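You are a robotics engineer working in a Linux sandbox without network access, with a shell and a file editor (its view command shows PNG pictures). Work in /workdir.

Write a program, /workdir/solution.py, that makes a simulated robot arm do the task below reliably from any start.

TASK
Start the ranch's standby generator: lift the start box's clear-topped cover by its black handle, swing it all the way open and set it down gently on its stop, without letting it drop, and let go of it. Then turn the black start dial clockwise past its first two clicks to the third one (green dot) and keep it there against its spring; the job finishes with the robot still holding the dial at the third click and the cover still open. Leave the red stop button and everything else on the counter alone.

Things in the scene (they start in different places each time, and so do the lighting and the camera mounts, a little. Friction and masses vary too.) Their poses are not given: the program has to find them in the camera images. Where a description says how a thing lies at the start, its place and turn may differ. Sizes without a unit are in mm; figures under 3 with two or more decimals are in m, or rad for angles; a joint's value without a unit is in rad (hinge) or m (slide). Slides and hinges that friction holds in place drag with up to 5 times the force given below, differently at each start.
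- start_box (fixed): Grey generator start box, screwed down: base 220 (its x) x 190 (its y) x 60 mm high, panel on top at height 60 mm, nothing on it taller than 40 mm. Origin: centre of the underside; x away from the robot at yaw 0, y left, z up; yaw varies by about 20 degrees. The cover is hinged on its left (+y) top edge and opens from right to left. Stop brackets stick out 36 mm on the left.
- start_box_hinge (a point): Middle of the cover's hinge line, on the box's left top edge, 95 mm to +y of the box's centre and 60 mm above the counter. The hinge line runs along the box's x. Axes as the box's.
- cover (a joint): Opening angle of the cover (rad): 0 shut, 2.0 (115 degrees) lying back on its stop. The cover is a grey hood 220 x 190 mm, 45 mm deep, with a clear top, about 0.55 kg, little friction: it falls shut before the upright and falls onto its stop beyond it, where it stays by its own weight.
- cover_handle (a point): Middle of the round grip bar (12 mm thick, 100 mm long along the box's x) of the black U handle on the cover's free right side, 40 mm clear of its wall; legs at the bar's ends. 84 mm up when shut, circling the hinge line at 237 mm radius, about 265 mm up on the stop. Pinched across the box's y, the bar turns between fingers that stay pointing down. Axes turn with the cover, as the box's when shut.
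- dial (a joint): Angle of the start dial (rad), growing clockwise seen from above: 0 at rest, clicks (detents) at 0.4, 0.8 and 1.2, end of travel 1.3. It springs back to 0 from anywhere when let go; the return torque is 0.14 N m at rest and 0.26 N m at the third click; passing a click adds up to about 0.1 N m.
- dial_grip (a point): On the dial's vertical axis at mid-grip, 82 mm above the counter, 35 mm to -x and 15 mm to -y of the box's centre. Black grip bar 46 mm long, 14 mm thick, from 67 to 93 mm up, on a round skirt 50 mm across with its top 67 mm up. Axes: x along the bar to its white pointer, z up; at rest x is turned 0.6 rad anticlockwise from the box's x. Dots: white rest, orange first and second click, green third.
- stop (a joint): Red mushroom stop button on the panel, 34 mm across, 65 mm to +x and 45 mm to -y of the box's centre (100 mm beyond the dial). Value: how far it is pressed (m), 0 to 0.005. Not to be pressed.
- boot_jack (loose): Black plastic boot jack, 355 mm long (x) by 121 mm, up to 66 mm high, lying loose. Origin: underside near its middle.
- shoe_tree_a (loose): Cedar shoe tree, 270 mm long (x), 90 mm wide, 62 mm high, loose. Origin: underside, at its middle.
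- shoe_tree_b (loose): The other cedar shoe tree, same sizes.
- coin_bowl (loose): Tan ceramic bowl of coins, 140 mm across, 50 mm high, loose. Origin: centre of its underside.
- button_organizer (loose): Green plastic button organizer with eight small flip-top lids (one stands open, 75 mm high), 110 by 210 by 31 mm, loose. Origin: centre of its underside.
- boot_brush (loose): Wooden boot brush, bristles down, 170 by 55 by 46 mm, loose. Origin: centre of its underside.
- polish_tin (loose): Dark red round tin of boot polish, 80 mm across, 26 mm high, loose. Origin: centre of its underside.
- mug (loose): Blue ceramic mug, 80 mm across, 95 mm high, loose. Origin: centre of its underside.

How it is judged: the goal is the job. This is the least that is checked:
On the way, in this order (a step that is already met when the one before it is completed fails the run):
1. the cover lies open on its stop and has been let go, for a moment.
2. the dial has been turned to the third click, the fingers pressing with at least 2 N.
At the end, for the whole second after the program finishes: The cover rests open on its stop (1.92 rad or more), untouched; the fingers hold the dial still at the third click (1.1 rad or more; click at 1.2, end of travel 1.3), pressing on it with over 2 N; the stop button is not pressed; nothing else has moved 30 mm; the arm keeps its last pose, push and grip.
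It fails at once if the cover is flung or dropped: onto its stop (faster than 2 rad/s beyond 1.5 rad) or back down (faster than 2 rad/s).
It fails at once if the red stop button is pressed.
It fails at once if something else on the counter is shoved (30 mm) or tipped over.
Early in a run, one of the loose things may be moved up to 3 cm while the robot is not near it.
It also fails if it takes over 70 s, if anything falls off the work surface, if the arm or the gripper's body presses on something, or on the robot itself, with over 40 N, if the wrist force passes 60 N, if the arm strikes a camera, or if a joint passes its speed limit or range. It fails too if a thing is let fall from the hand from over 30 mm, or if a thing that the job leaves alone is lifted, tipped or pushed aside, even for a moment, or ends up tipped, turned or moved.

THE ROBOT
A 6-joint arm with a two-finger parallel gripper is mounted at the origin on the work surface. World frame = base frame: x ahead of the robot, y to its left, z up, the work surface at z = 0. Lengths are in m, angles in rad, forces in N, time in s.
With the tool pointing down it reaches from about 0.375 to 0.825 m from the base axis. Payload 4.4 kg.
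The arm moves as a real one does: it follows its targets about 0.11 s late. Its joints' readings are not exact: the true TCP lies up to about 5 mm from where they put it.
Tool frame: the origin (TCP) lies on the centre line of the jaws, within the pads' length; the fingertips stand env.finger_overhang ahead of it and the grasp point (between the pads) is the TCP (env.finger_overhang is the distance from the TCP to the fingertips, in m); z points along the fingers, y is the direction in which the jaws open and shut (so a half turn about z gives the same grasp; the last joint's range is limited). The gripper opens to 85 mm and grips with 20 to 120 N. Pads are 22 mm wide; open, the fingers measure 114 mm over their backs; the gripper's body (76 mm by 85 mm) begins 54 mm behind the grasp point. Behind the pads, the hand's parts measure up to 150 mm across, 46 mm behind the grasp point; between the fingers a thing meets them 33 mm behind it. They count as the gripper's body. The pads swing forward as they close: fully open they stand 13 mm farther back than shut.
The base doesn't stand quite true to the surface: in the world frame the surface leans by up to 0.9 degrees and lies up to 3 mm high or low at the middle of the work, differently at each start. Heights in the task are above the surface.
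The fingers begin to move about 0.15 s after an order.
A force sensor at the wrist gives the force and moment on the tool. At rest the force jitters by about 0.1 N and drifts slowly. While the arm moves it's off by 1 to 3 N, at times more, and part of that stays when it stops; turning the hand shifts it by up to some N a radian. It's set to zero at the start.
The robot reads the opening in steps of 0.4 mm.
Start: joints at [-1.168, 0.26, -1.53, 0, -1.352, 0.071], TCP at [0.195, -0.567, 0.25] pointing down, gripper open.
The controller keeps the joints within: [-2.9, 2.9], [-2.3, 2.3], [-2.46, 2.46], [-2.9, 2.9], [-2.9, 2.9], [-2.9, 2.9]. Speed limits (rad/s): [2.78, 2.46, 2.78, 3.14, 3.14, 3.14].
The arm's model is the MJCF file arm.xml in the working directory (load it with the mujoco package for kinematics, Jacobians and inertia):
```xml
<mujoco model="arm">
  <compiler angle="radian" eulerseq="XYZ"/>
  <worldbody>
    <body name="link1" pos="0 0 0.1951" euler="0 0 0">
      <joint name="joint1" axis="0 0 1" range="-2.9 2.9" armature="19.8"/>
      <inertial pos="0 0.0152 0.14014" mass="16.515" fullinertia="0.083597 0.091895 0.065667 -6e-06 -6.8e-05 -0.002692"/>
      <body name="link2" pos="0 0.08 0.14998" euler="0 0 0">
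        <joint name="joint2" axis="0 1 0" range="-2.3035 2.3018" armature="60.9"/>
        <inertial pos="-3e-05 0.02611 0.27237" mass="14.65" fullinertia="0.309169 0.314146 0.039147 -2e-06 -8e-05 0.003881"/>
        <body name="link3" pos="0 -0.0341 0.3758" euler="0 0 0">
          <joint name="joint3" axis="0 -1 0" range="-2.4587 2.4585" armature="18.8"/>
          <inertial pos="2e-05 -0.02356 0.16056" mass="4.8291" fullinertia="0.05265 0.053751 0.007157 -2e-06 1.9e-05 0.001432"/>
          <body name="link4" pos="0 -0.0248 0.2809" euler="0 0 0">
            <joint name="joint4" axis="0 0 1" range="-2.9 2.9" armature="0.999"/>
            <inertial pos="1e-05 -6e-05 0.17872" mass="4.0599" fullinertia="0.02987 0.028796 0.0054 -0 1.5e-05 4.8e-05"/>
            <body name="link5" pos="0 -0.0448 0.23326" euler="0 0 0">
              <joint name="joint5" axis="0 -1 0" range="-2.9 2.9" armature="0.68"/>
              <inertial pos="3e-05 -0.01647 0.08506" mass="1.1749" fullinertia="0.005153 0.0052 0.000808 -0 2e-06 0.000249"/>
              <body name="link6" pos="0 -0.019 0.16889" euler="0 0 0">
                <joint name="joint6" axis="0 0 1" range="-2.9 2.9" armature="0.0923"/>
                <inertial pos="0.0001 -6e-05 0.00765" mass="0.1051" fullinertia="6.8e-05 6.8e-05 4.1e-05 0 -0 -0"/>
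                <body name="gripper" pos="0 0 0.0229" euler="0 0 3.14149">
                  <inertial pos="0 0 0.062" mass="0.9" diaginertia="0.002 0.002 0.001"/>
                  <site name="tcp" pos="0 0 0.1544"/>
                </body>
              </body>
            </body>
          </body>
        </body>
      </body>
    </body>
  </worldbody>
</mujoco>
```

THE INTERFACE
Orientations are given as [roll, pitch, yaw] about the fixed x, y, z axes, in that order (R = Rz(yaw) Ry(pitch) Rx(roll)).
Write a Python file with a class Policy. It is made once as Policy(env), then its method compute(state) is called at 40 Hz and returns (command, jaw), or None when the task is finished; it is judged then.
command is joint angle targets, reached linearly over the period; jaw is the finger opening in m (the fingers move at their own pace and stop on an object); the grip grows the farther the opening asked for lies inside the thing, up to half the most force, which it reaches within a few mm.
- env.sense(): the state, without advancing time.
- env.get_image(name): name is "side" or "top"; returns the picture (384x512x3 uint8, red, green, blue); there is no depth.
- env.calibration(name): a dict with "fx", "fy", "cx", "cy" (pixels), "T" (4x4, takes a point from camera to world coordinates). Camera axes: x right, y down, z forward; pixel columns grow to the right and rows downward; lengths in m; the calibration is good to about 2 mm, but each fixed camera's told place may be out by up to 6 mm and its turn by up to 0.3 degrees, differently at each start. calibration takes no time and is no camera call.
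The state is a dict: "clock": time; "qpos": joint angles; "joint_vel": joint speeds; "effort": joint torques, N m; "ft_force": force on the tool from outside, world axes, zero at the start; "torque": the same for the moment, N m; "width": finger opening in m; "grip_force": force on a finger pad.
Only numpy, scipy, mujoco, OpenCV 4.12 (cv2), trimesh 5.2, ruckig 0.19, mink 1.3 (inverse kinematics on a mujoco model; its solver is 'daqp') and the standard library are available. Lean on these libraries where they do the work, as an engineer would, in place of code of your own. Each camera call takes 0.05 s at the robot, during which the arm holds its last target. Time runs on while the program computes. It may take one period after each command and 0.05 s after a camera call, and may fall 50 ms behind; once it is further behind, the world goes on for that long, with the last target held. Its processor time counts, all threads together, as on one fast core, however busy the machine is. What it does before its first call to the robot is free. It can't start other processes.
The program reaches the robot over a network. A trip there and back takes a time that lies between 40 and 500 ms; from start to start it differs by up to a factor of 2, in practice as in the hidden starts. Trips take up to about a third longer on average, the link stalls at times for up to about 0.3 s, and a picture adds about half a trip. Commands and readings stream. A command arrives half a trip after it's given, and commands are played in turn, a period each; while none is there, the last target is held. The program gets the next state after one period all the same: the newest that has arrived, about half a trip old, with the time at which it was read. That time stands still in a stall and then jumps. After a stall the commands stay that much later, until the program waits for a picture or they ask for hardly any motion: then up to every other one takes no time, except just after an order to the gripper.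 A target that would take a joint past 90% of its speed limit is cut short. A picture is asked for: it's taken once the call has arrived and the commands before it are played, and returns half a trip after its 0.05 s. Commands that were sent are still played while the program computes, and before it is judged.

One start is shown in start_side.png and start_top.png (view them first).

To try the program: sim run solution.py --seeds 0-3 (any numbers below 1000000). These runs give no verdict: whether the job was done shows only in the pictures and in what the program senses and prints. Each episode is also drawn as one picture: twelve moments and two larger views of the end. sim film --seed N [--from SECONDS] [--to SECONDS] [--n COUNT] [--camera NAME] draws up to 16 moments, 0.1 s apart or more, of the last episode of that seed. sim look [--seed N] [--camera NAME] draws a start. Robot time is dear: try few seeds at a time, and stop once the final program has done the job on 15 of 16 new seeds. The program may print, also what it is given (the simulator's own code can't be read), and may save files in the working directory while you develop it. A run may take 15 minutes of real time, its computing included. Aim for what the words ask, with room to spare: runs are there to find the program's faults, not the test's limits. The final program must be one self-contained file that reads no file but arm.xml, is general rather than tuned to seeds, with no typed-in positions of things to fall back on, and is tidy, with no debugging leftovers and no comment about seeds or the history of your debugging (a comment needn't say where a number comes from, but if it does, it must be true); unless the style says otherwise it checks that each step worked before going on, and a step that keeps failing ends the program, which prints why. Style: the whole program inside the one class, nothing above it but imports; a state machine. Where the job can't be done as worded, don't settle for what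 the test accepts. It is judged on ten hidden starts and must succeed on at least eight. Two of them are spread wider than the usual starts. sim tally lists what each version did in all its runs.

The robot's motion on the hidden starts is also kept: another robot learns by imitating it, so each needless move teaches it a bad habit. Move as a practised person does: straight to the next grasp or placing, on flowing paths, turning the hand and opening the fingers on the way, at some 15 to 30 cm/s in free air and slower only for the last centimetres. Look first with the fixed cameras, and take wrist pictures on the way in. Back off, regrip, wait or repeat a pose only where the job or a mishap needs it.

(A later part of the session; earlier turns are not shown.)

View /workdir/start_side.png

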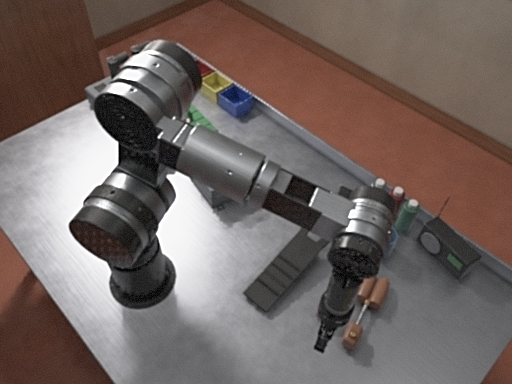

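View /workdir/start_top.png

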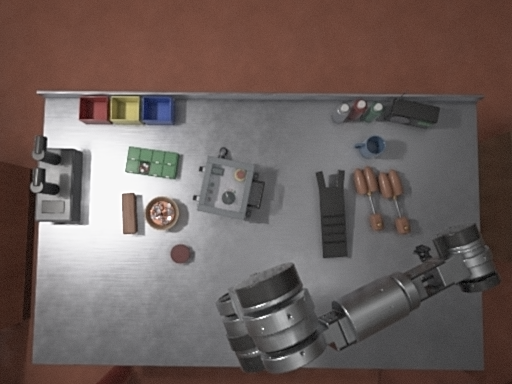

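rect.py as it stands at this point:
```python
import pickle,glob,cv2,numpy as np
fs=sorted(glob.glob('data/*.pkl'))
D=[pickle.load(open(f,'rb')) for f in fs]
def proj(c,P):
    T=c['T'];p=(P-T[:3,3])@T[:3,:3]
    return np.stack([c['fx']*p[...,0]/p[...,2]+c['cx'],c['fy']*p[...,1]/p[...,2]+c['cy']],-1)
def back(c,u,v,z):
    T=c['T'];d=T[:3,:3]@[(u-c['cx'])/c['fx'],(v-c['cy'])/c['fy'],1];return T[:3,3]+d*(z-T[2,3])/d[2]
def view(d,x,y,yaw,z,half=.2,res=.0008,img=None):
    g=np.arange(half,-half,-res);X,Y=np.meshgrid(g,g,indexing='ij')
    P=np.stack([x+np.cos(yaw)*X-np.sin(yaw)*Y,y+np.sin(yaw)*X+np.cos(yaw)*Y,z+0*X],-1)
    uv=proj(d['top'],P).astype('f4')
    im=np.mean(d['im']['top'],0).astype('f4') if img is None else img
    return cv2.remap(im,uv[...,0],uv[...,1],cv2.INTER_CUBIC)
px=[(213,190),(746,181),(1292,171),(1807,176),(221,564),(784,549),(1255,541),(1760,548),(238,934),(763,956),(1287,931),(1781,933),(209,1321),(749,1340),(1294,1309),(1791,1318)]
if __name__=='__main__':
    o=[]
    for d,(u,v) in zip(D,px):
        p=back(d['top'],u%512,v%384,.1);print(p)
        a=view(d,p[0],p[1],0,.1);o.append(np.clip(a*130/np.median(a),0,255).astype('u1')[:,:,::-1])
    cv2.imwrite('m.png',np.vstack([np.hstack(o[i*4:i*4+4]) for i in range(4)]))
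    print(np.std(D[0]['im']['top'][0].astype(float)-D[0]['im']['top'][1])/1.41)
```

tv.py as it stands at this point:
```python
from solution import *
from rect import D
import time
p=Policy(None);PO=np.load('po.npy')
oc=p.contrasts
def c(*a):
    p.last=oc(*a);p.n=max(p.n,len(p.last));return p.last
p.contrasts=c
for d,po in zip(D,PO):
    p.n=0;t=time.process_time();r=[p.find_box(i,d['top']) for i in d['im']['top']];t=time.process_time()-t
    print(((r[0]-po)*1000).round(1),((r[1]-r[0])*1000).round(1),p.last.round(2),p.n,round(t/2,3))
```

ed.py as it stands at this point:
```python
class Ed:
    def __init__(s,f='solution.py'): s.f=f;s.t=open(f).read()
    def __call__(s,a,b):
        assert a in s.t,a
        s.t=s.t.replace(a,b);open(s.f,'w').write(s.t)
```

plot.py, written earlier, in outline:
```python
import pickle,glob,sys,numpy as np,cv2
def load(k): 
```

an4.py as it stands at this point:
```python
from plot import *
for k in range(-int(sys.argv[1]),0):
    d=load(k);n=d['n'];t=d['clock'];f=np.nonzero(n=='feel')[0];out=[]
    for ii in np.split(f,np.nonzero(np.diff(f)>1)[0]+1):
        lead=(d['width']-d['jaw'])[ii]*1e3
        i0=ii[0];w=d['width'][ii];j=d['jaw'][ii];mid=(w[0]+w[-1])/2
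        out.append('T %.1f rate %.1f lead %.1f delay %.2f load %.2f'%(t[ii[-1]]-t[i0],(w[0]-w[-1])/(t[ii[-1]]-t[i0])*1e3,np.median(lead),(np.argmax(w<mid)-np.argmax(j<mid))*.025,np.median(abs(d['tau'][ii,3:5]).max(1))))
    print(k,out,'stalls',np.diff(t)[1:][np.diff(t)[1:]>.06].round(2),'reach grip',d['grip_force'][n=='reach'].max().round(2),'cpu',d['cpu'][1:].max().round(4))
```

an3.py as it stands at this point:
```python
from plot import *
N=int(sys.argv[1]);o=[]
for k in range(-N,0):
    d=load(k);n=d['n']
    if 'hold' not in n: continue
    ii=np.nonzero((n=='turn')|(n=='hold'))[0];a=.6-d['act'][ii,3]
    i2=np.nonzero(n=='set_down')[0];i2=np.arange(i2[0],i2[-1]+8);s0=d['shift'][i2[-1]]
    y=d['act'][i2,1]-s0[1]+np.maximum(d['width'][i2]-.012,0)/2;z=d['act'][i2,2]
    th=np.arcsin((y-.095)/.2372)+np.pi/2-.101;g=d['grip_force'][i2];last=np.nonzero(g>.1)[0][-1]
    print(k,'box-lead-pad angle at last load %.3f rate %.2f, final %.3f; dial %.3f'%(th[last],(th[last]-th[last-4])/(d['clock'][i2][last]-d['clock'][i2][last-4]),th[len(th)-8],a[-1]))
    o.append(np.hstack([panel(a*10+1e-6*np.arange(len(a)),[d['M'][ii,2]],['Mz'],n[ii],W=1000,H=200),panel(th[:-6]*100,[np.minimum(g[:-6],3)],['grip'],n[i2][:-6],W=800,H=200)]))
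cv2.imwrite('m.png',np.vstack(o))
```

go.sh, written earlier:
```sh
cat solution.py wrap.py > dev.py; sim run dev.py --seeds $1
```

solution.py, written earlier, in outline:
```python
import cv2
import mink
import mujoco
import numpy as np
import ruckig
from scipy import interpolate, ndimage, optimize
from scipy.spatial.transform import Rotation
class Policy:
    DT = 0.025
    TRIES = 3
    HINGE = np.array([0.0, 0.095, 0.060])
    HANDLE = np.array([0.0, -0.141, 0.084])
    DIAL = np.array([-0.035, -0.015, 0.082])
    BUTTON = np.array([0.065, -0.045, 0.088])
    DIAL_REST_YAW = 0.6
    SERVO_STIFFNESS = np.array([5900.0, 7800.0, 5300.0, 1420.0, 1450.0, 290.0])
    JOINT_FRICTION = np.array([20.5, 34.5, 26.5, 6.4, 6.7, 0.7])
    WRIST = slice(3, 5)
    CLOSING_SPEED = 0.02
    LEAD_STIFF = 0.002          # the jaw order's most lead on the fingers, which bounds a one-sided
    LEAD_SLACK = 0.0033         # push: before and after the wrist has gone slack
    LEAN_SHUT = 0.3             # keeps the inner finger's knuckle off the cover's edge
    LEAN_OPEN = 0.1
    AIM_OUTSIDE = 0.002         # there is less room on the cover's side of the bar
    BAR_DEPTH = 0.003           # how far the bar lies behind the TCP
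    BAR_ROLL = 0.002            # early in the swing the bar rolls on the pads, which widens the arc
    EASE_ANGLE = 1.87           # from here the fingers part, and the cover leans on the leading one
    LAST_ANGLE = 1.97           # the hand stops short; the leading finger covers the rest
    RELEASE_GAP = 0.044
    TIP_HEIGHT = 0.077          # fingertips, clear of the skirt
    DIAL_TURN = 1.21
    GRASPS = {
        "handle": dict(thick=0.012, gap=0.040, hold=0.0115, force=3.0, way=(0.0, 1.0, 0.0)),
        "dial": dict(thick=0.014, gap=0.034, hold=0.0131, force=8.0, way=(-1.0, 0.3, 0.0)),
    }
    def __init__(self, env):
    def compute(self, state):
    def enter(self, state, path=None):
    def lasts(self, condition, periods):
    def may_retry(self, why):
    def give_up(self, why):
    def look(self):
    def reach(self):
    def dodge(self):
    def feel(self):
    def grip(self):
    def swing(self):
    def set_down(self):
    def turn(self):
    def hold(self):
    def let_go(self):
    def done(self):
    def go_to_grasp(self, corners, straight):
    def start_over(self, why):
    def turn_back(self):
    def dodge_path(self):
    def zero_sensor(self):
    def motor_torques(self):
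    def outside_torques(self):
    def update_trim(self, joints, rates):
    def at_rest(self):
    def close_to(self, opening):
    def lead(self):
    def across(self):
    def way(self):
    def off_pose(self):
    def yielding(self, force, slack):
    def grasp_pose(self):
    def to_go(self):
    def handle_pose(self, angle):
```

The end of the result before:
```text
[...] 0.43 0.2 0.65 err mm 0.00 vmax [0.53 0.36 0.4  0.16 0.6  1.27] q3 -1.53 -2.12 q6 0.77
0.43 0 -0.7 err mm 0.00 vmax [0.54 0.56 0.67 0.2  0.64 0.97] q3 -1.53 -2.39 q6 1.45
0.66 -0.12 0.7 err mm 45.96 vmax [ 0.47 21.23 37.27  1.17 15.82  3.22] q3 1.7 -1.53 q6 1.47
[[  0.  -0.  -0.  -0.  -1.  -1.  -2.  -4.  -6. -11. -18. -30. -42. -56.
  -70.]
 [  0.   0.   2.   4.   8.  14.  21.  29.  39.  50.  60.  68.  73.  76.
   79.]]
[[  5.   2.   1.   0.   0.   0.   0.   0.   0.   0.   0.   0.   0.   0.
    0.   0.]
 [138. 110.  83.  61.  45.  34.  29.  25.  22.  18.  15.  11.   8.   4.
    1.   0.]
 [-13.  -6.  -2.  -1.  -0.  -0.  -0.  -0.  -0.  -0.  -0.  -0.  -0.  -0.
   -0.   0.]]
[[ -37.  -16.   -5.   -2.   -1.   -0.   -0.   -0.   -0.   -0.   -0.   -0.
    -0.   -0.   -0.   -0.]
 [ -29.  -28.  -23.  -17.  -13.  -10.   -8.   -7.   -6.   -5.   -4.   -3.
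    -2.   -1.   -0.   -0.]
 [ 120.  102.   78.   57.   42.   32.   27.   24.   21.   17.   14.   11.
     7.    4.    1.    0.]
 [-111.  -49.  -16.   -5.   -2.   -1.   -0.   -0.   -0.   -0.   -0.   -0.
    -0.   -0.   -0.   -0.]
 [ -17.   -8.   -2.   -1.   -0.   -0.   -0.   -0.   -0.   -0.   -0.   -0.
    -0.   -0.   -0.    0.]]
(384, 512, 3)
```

```bash
cd /workdir; cat > tv.py <<'E'
from solution import *
from rect import D,view
import glob
p=Policy(None);oc=p.contrasts
def c(*a):
    p.last=oc(*a);return p.last
p.contrasts=c
cam=dict(D[1]['top']);cam['T']=np.mean([d['top']['T'] for d in D],0);R=[];C=[];o=[]
for f in sorted(glob.glob('looks/*')):
    im=cv2.imread(f)[:,:,::-1];r=p.find_box(im,cam)
    if r is None: print('none',f);continue
    R.append(r);C.append(p.last[0]);a=view({'top':cam},*r,.084,.19,.002,im.astype('f4'));o.append(np.clip(a*130/np.median(a),0,255).astype('u1')[:,:,::-1])
R=np.array(R);print(R.min(0),R.max(0),R.std(0));print(np.sort(C,0)[:4].round(2))
h=np.hypot(R[:,0]+.141*np.sin(R[:,2]),R[:,1]-.141*np.cos(R[:,2]));e=np.hypot(R[:,0]-.215*np.sin(R[:,2]),R[:,1]+.215*np.cos(R[:,2]));print(np.sort(h)[[0,-3,-2,-1]],np.sort(e)[[0,-3,-2,-1]])
print(np.sort(R[:,2]).round(2))
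cv2.imwrite('m.png',np.vstack([np.hstack(o[i*10:i*10+10]) for i in range(len(o)//10)]))
E
python tv.py
```

View /workdir/m.png

```text
[ 0.45731991 -0.15832454 -0.62529985] [0.63392951 0.1641732  0.63999027] [0.04768812 0.08357842 0.29941871]
[[ 0.31  0.22 -0.13  0.14  0.54]
 [ 0.32  0.22 -0.11  0.19  0.55]
 [ 0.33  0.22 -0.07  0.2   0.56]
 [ 0.33  0.22 -0.02  0.23  0.58]]
[0.44149427 0.67089662 0.67666752 0.69321202] [0.42974768 0.70098723 0.7181715  0.75515335]
[-0.63 -0.61 -0.56 -0.52 -0.51 -0.45 -0.4  -0.38 -0.33 -0.32 -0.3  -0.24
 -0.23 -0.23 -0.23 -0.23 -0.19 -0.16 -0.15 -0.11 -0.11 -0.1  -0.04 -0.03
 -0.02 -0.01  0.    0.01  0.01  0.02  0.06  0.07  0.15  0.17  0.17  0.17
  0.17  0.17  0.18  0.18  0.21  0.21  0.23  0.25  0.25  0.25  0.26  0.28
  0.31  0.31  0.33  0.33  0.34  0.36  0.36  0.41  0.41  0.41  0.43  0.64]
```

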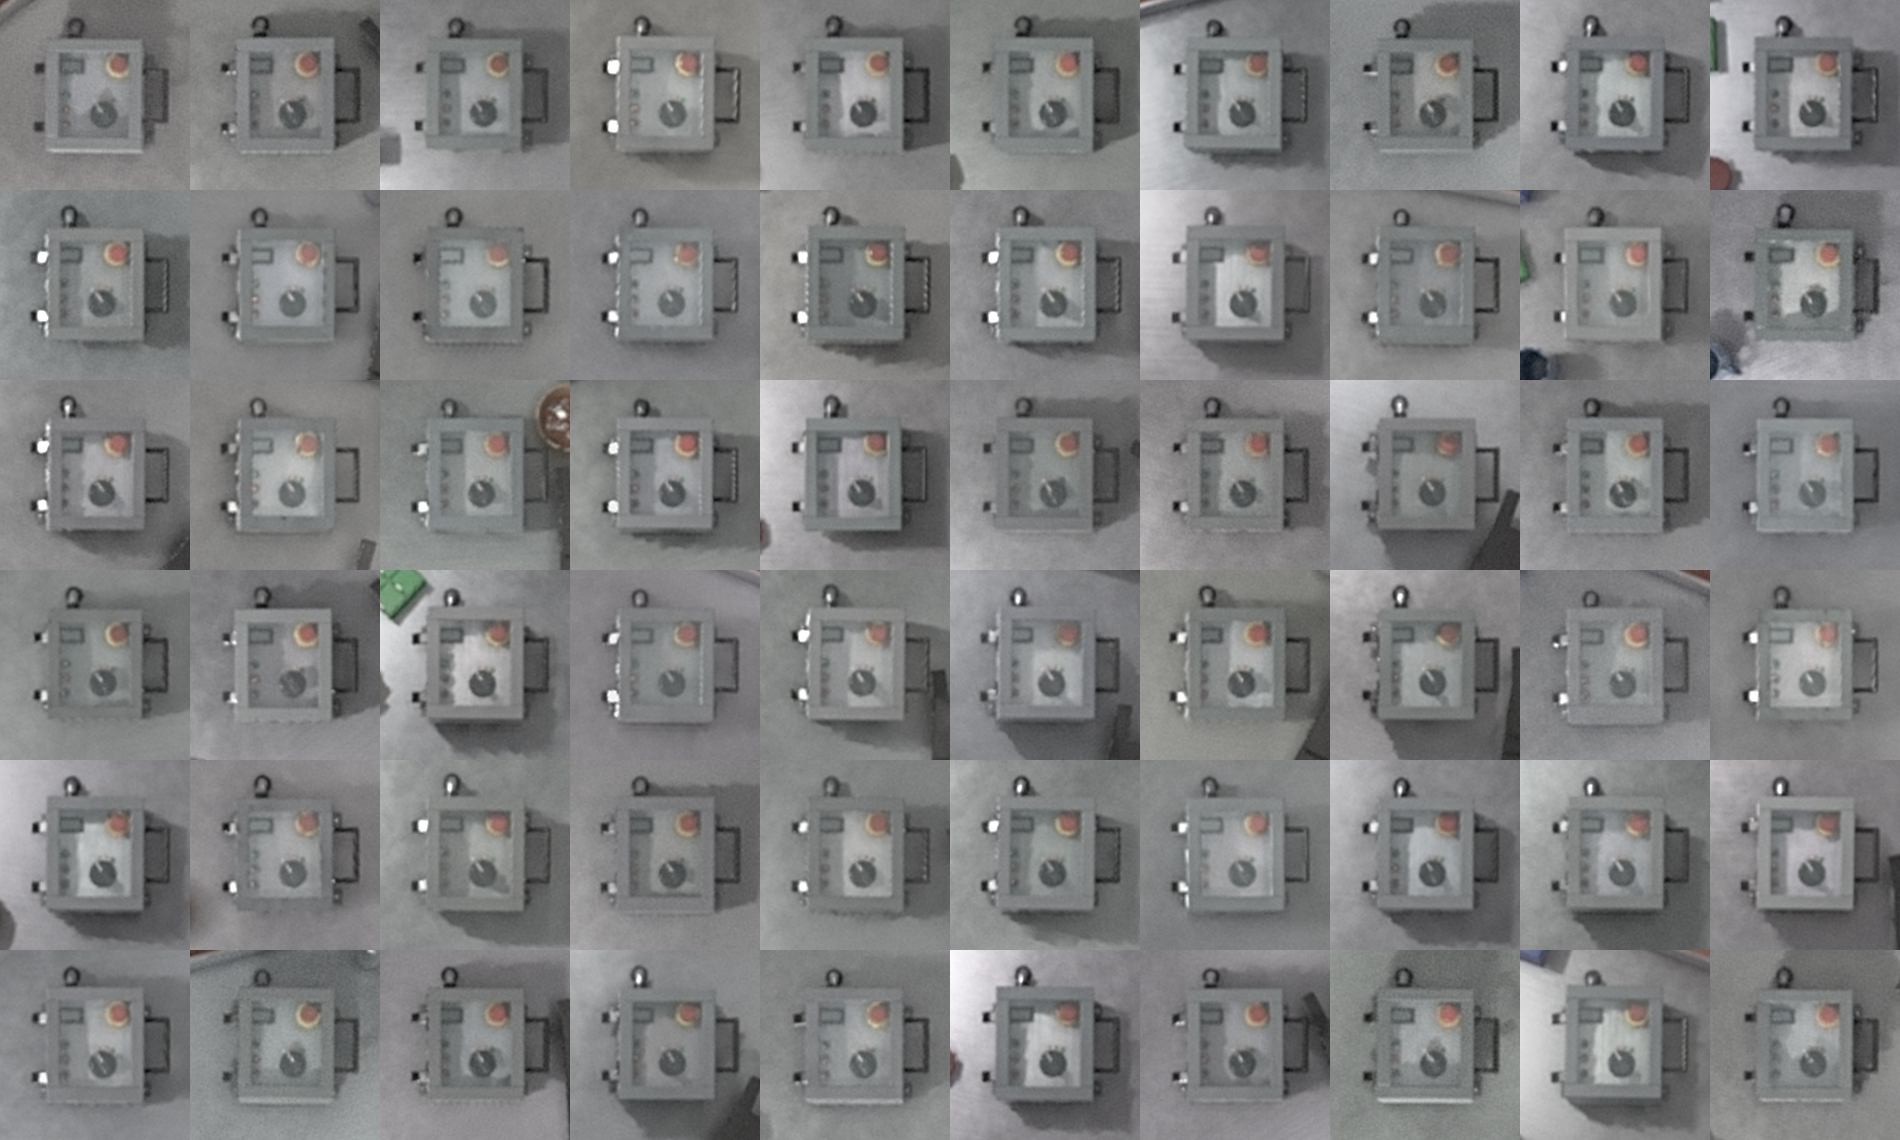

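```bash
cd /workdir; cat > tv2.py <<'E'
from solution import *
from rect import D,view
p=Policy(None)
cam=dict(D[1]['top']);cam['T']=np.mean([d['top']['T'] for d in D],0);o=[]
for s in(122,127,134,136,137,149,152,156):
    im=cv2.imread(f'looks/{s}.png')[:,:,::-1];r=p.find_box(im,cam);print(s,r.round(2))
    a=view({'top':cam},r[0]+.141*np.sin(r[2]),r[1]-.141*np.cos(r[2]),r[2],.066,.2,.0008,im.astype('f4'));a=np.clip(a*130/np.median(a),0,255).astype('u1')[:,:,::-1].copy()
    cv2.rectangle(a,(250+int(14/.8),250-14),(250+int(28/.8),250+14),(0,0,255),1);cv2.putText(a,str(s),(5,20),0,.7,(0,255,255));o.append(a)
cv2.imwrite('m.png',np.vstack([np.hstack(o[:4]),np.hstack(o[4:])]))
H=cv2.imread('start_side.png');cv2.imwrite('j.png',cv2.resize(cv2.imread('pics/film_32_0.png')[900:1060,880:1060],None,fx=5,fy=5,interpolation=cv2.INTER_CUBIC))
E
python tv2.py
```

View /workdir/m.png

View /workdir/j.png

```text
122 [ 0.56 -0.12 -0.03]
127 [ 0.5  -0.08  0.33]
134 [ 0.47 -0.06  0.18]
136 [ 0.56 -0.16  0.17]
137 [ 0.47 -0.06  0.31]
149 [ 0.53 -0.09  0.01]
152 [ 0.5  -0.13 -0.23]
156 [ 0.49 -0.12 -0.51]
```

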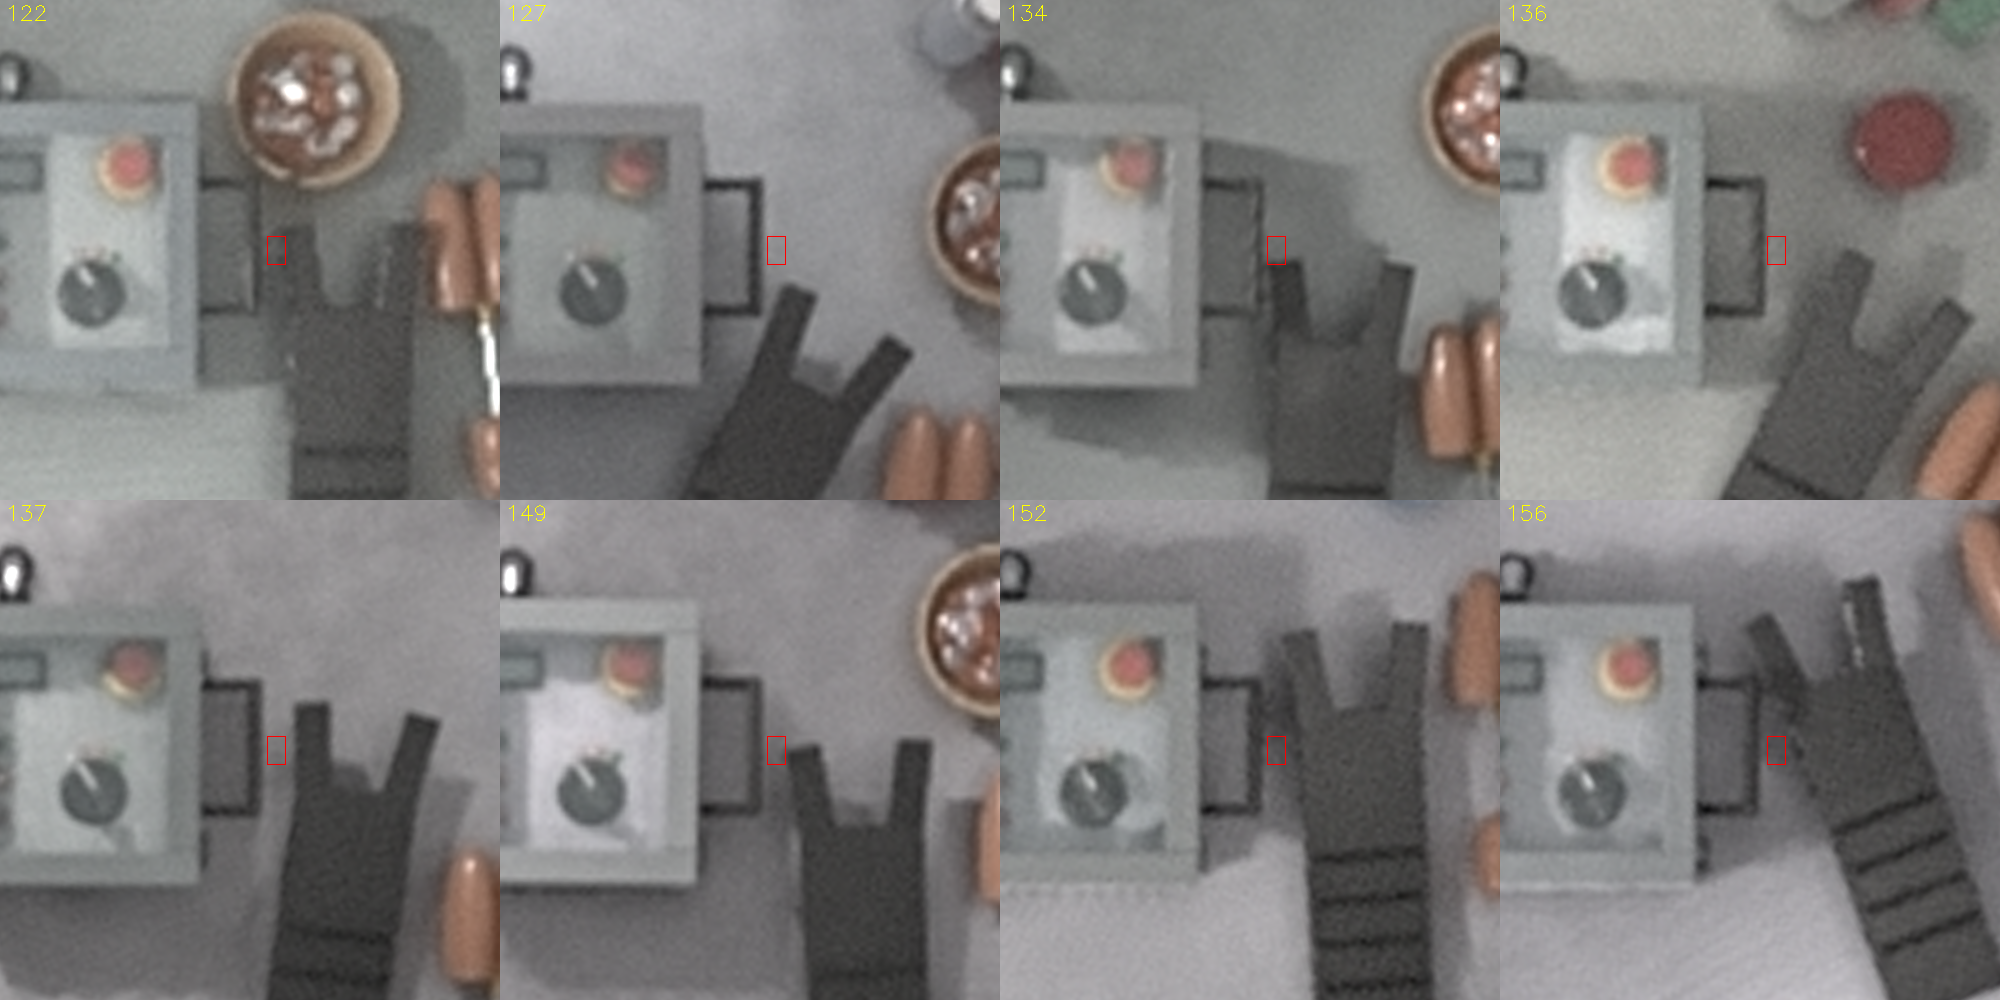

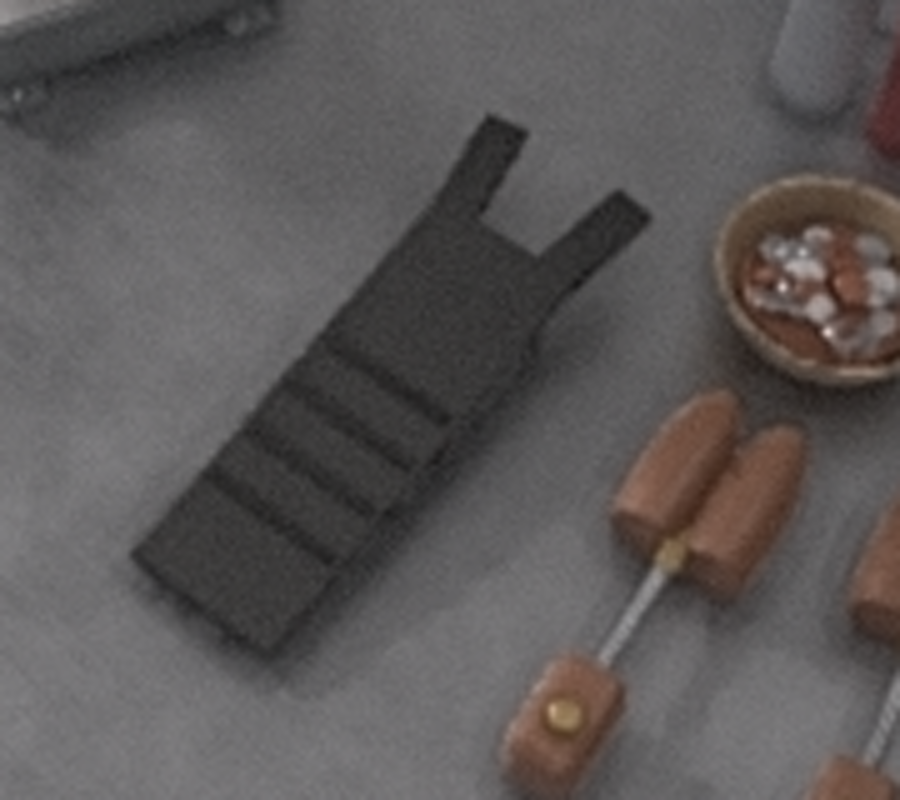

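```bash
cd /workdir; python - <<'E'
from ed import Ed
R=Ed()
a=R.t.index('    LEAN_SHUT =');b=R.t.index('    EASE_ANGLE')
R(R.t[a:b],'''    LEAN = 0.1                  # keeps the inner finger's knuckle off the cover's edge
    AIM_OUTSIDE = 0.002         # there is less room on the cover's side of the bar
    DEPTH_SHUT = -0.005         # bar behind the TCP: shallow, to keep the tips above the boot jack,
    DEPTH_OPEN = 0.003          # then deeper, once the cover is steep enough for the bar to slide
    BAR_ROLL = 0.002            # early in the swing the bar rolls on the pads, which widens the arc
''')
R('''        lean = np.interp(angle, [0.0, self.LAST_ANGLE], [self.LEAN_SHUT, self.LEAN_OPEN])
''','''        depth = np.interp(angle, [0.8, 1.7], [self.DEPTH_SHUT, self.DEPTH_OPEN])
''')
R('0.0, lean], -self.BAR_DEPTH)','0.0, self.LEAN], -depth)')
R('outward, 8.0)','outward, 15.0)')
R('hold=0.0115, force=3.0','hold=0.0116, force=3.0')
R('''        if self.sensed["grip_force"] > 1.0:
            side = np.sign(push) if abs(push) > 1.0 else 0.0
            miss = self.off_pose() + side * max(width - grasp["thick"], 0.0) / 2
''','''        if self.sensed["grip_force"] > 1.0 and (abs(push) > 2.0 or width < grasp["thick"] + 0.0005):
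            miss = self.off_pose() + np.sign(push) * max(width - grasp["thick"], 0.0) / 2
''')
R("0.028))","0.024))")
E
cat > an5.py <<'E'
from plot import *
from scipy.spatial.transform import Rotation as Ro
for k in range(-int(sys.argv[1]),0):
    d=load(k);n=d['n'];ii=np.nonzero(n=='swing')[0];out=[]
    if not len(ii): continue
    g=np.nonzero(n=='grip')[0];g=g[g<ii[0]];i0=np.nonzero(n=='feel')[0][10]
    for s in [g]+np.array_split(ii,6):
        H=Ro.from_euler('xzx',[np.pi,0,.1]).as_matrix();F=(d['F'][s]-d['F'][i0])@H;M=(d['M'][s]-d['M'][i0])@H
        if s is g:
            m=abs(F[:,1])>6;y=-np.sign(F[:,1])*d['width'][s]/2
            out.append(np.median(((y*F[:,2]-M[:,0])/F[:,1])[m]) if m.any() else np.nan)
        else:
            m=abs(F[:,0])>4;out.append(np.median((M[:,1]/F[:,0])[m]) if m.sum()>2 else np.nan)
    print(k,'bar to tips mm',((.1773+.019-np.array(out))*1e3).round(0))
E
F='look->\|drawn\|printed\|reach->feel\|The cover is\|peaks (f'; for s in 122 134 1-2; do sh go.sh $s | grep -v "$F"; done; python an5.py 4; python an4.py 4; python an3.py 4;  python plot.py -4 -3
```

View /workdir/m.png

```text
seed 122: ran (19.93 s, 0.09 s of it while the program computed)
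    5.97 feel->grip shift [0.  0.4 0. ] F [0.  3.  0.9] Mz -0.01 w 16.6 g 1.5
    6.58 grip->swing shift [0.  0.4 0. ] F [6.9 3.8 9.8] Mz -0.18 w 11.7 g 6.3
    9.88 swing->set_down shift [ 0.  -1.   1.3] F [9.3 2.7 4.5] Mz -0.28 w 11.7 g 6.6
    10.95 set_down->reach shift [0.  0.4 0. ] F [0.1 0.1 0. ] Mz 0.00 w 37.7 g 0.0
    15.18 feel->grip shift [ 5.6 -1.3  0. ] F [ 1.2 -2.   0.9] Mz -0.02 w 23.8 g 1.1
    15.88 grip->turn shift [ 5.6 -1.3  0. ] F [-6.4  0.9  5.2] Mz -0.12 w 13.6 g 18.6
    18.32 turn->hold shift [ 5.6 -1.3  0. ] F [-0.2 15.1 17.9] Mz 0.30 w 13.6 g 22.4
    peaks {'look': 0, 'reach': 4, 'feel': 3, 'grip': 30, 'swing': 26, 'set_down': 11, 'turn': 37, 'hold': 24}
    box [ 0.538 -0.122  0.   ] -0.061
1 run
seed 134: ran (18.77 s, 0.09 s of it while the program computed)
    5.03 feel->grip shift [0.  2.9 0. ] F [0.4 2.4 1. ] Mz -0.02 w 21.1 g 1.2
    5.56 grip->swing shift [0.  2.9 0. ] F [0.4 1.5 1.6] Mz -0.05 w 11.7 g 5.7
    8.86 swing->set_down shift [0.  1.9 1. ] F [7.9 5.  8.9] Mz -0.26 w 11.7 g 7.5
    9.81 set_down->reach shift [0.  2.9 0. ] F [ 0.3 -0.1  0.1] Mz 0.00 w 37.3 g 0.0
    14.36 feel->grip shift [1.7 2.4 0. ] F [ 1.8 -1.8  0.8] Mz -0.02 w 17.0 g 1.3
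    14.71 grip->turn shift [1.7 2.4 0. ] F [ 3.9 -9.4  4.1] Mz -0.18 w 13.6 g 18.8
    17.16 turn->hold shift [1.7 2.4 0. ] F [ 4.5 18.  49.3] Mz 0.33 w 13.6 g 25.2
    peaks {'look': 0, 'reach': 4, 'feel': 3, 'grip': 24, 'swing': 30, 'set_down': 14, 'turn': 53, 'hold': 53}
    box [ 0.464 -0.078  0.   ] 0.162
1 run
seed 1: ran (18.46 s, 0.11 s of it while the program computed)
    4.41 feel->grip shift [  0.  -16.1   0. ] F [ 0.5 -2.4  2.7] Mz -0.02 w 40.0 g 1.5
    5.06 grip->swing shift [  0.  -16.1   0. ] F [ 0.4 24.4  9.4] Mz -0.06 w 11.7 g 12.4
    8.35 swing->set_down shift [  0.  -16.6   0.5] F [11.1  2.6  2.6] Mz -0.33 w 11.7 g 7.4
    9.33 set_down->reach shift [  0.  -15.3   0. ] F [0.4 0.4 0.3] Mz 0.01 w 37.7 g 0.0
    14.11 feel->grip shift [ -0.  -15.3   0. ] F [-0.3  1.3  1. ] Mz -0.04 w 13.9 g 2.4
    14.41 grip->turn shift [ -0.  -15.3   0. ] F [-1.5  2.   6.6] Mz -0.23 w 13.6 g 20.8
    16.86 turn->hold shift [ -0.  -15.3   0. ] F [ 2.3 17.9 15. ] Mz 0.28 w 13.6 g 21.1
    peaks {'look': 0, 'reach': 3, 'feel': 4, 'grip': 26, 'swing': 26, 'set_down': 12, 'turn': 32, 'hold': 24}
    box [0.467 0.171 0.   ] 0.461
seed 2: ran (19.87 s, 0.12 s of it while the program computed)
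    5.40 feel->grip shift [ 0.  -6.8  0. ] F [-0.9 -4.3 -2.2] Mz -0.01 w 21.5 g 2.2
    6.28 grip->swing shift [ 0.  -6.8  0. ] F [-0.3  4.   1.6] Mz -0.03 w 11.7 g 5.7
    9.58 swing->set_down shift [ 0.  -8.4  1.9] F [10.8  4.4  9.2] Mz -0.28 w 11.7 g 7.0
    10.66 set_down->reach shift [ 0.  -6.9  0. ] F [ 0.1  0.1 -0. ] Mz 0.00 w 37.7 g 0.0
    15.01 feel->grip shift [-4.6 -5.5  0. ] F [-1.5  2.2  1.7] Mz -0.02 w 21.1 g 1.3
    15.78 grip->turn shift [-4.6 -5.5  0. ] F [-15.1   9.2  10.4] Mz 0.00 w 13.6 g 12.5
    18.23 turn->hold shift [-4.6 -5.5  0. ] F [-10.   -5.3  13.7] Mz 0.23 w 13.6 g 20.2
    peaks {'look': 0, 'reach': 3, 'feel': 5, 'grip': 28, 'swing': 25, 'set_down': 16, 'turn': 20, 'hold': 18}
    box [ 0.56  -0.052  0.   ] -0.288
2 run
-4 bar to tips mm [ 8. 13.  5. nan  5. 32. 21.]
-3 bar to tips mm [19.  8.  1. -5. -7. 16.  6.]
-2 bar to tips mm [15. 15. 17. 17.  2. -7. 15.]
-1 bar to tips mm [ 8. 14. 25. nan 56. -3. 25.]
-4 ['T 2.5 rate 9.2 lead 3.3 delay 0.30 load 0.61', 'T 1.3 rate 8.0 lead 3.1 delay 0.25 load 2.01'] stalls [0.14 0.11 0.09] reach grip 0.0 cpu 0.0102
-3 ['T 1.6 rate 11.8 lead 3.2 delay 0.23 load 1.33', 'T 1.6 rate 10.6 lead 3.3 delay 0.23 load 1.68'] stalls [0.15 0.07] reach grip 0.0 cpu 0.0129
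-2 ['T 0.1 rate 0.0 lead -0.0 delay 0.00 load 6.48', 'T 1.8 rate 10.9 lead 3.3 delay 0.23 load 1.08'] stalls [0.09] reach grip 0.0 cpu 0.012
-1 ['T 1.8 rate 10.3 lead 3.3 delay 0.25 load 1.19', 'T 1.4 rate 9.1 lead 3.3 delay 0.23 load 2.10'] stalls [0.12 0.16] reach grip 0.0 cpu 0.0109
-4 box-lead-pad angle at last load 1.998 rate 0.24, final 2.045; dial 1.211
-3 box-lead-pad angle at last load 1.990 rate 0.25, final 2.032; dial 1.211
-2 box-lead-pad angle at last load 2.000 rate 0.26, final 2.055; dial 1.209
-1 box-lead-pad angle at last load 1.989 rate 0.27, final 2.055; dial 1.209
```

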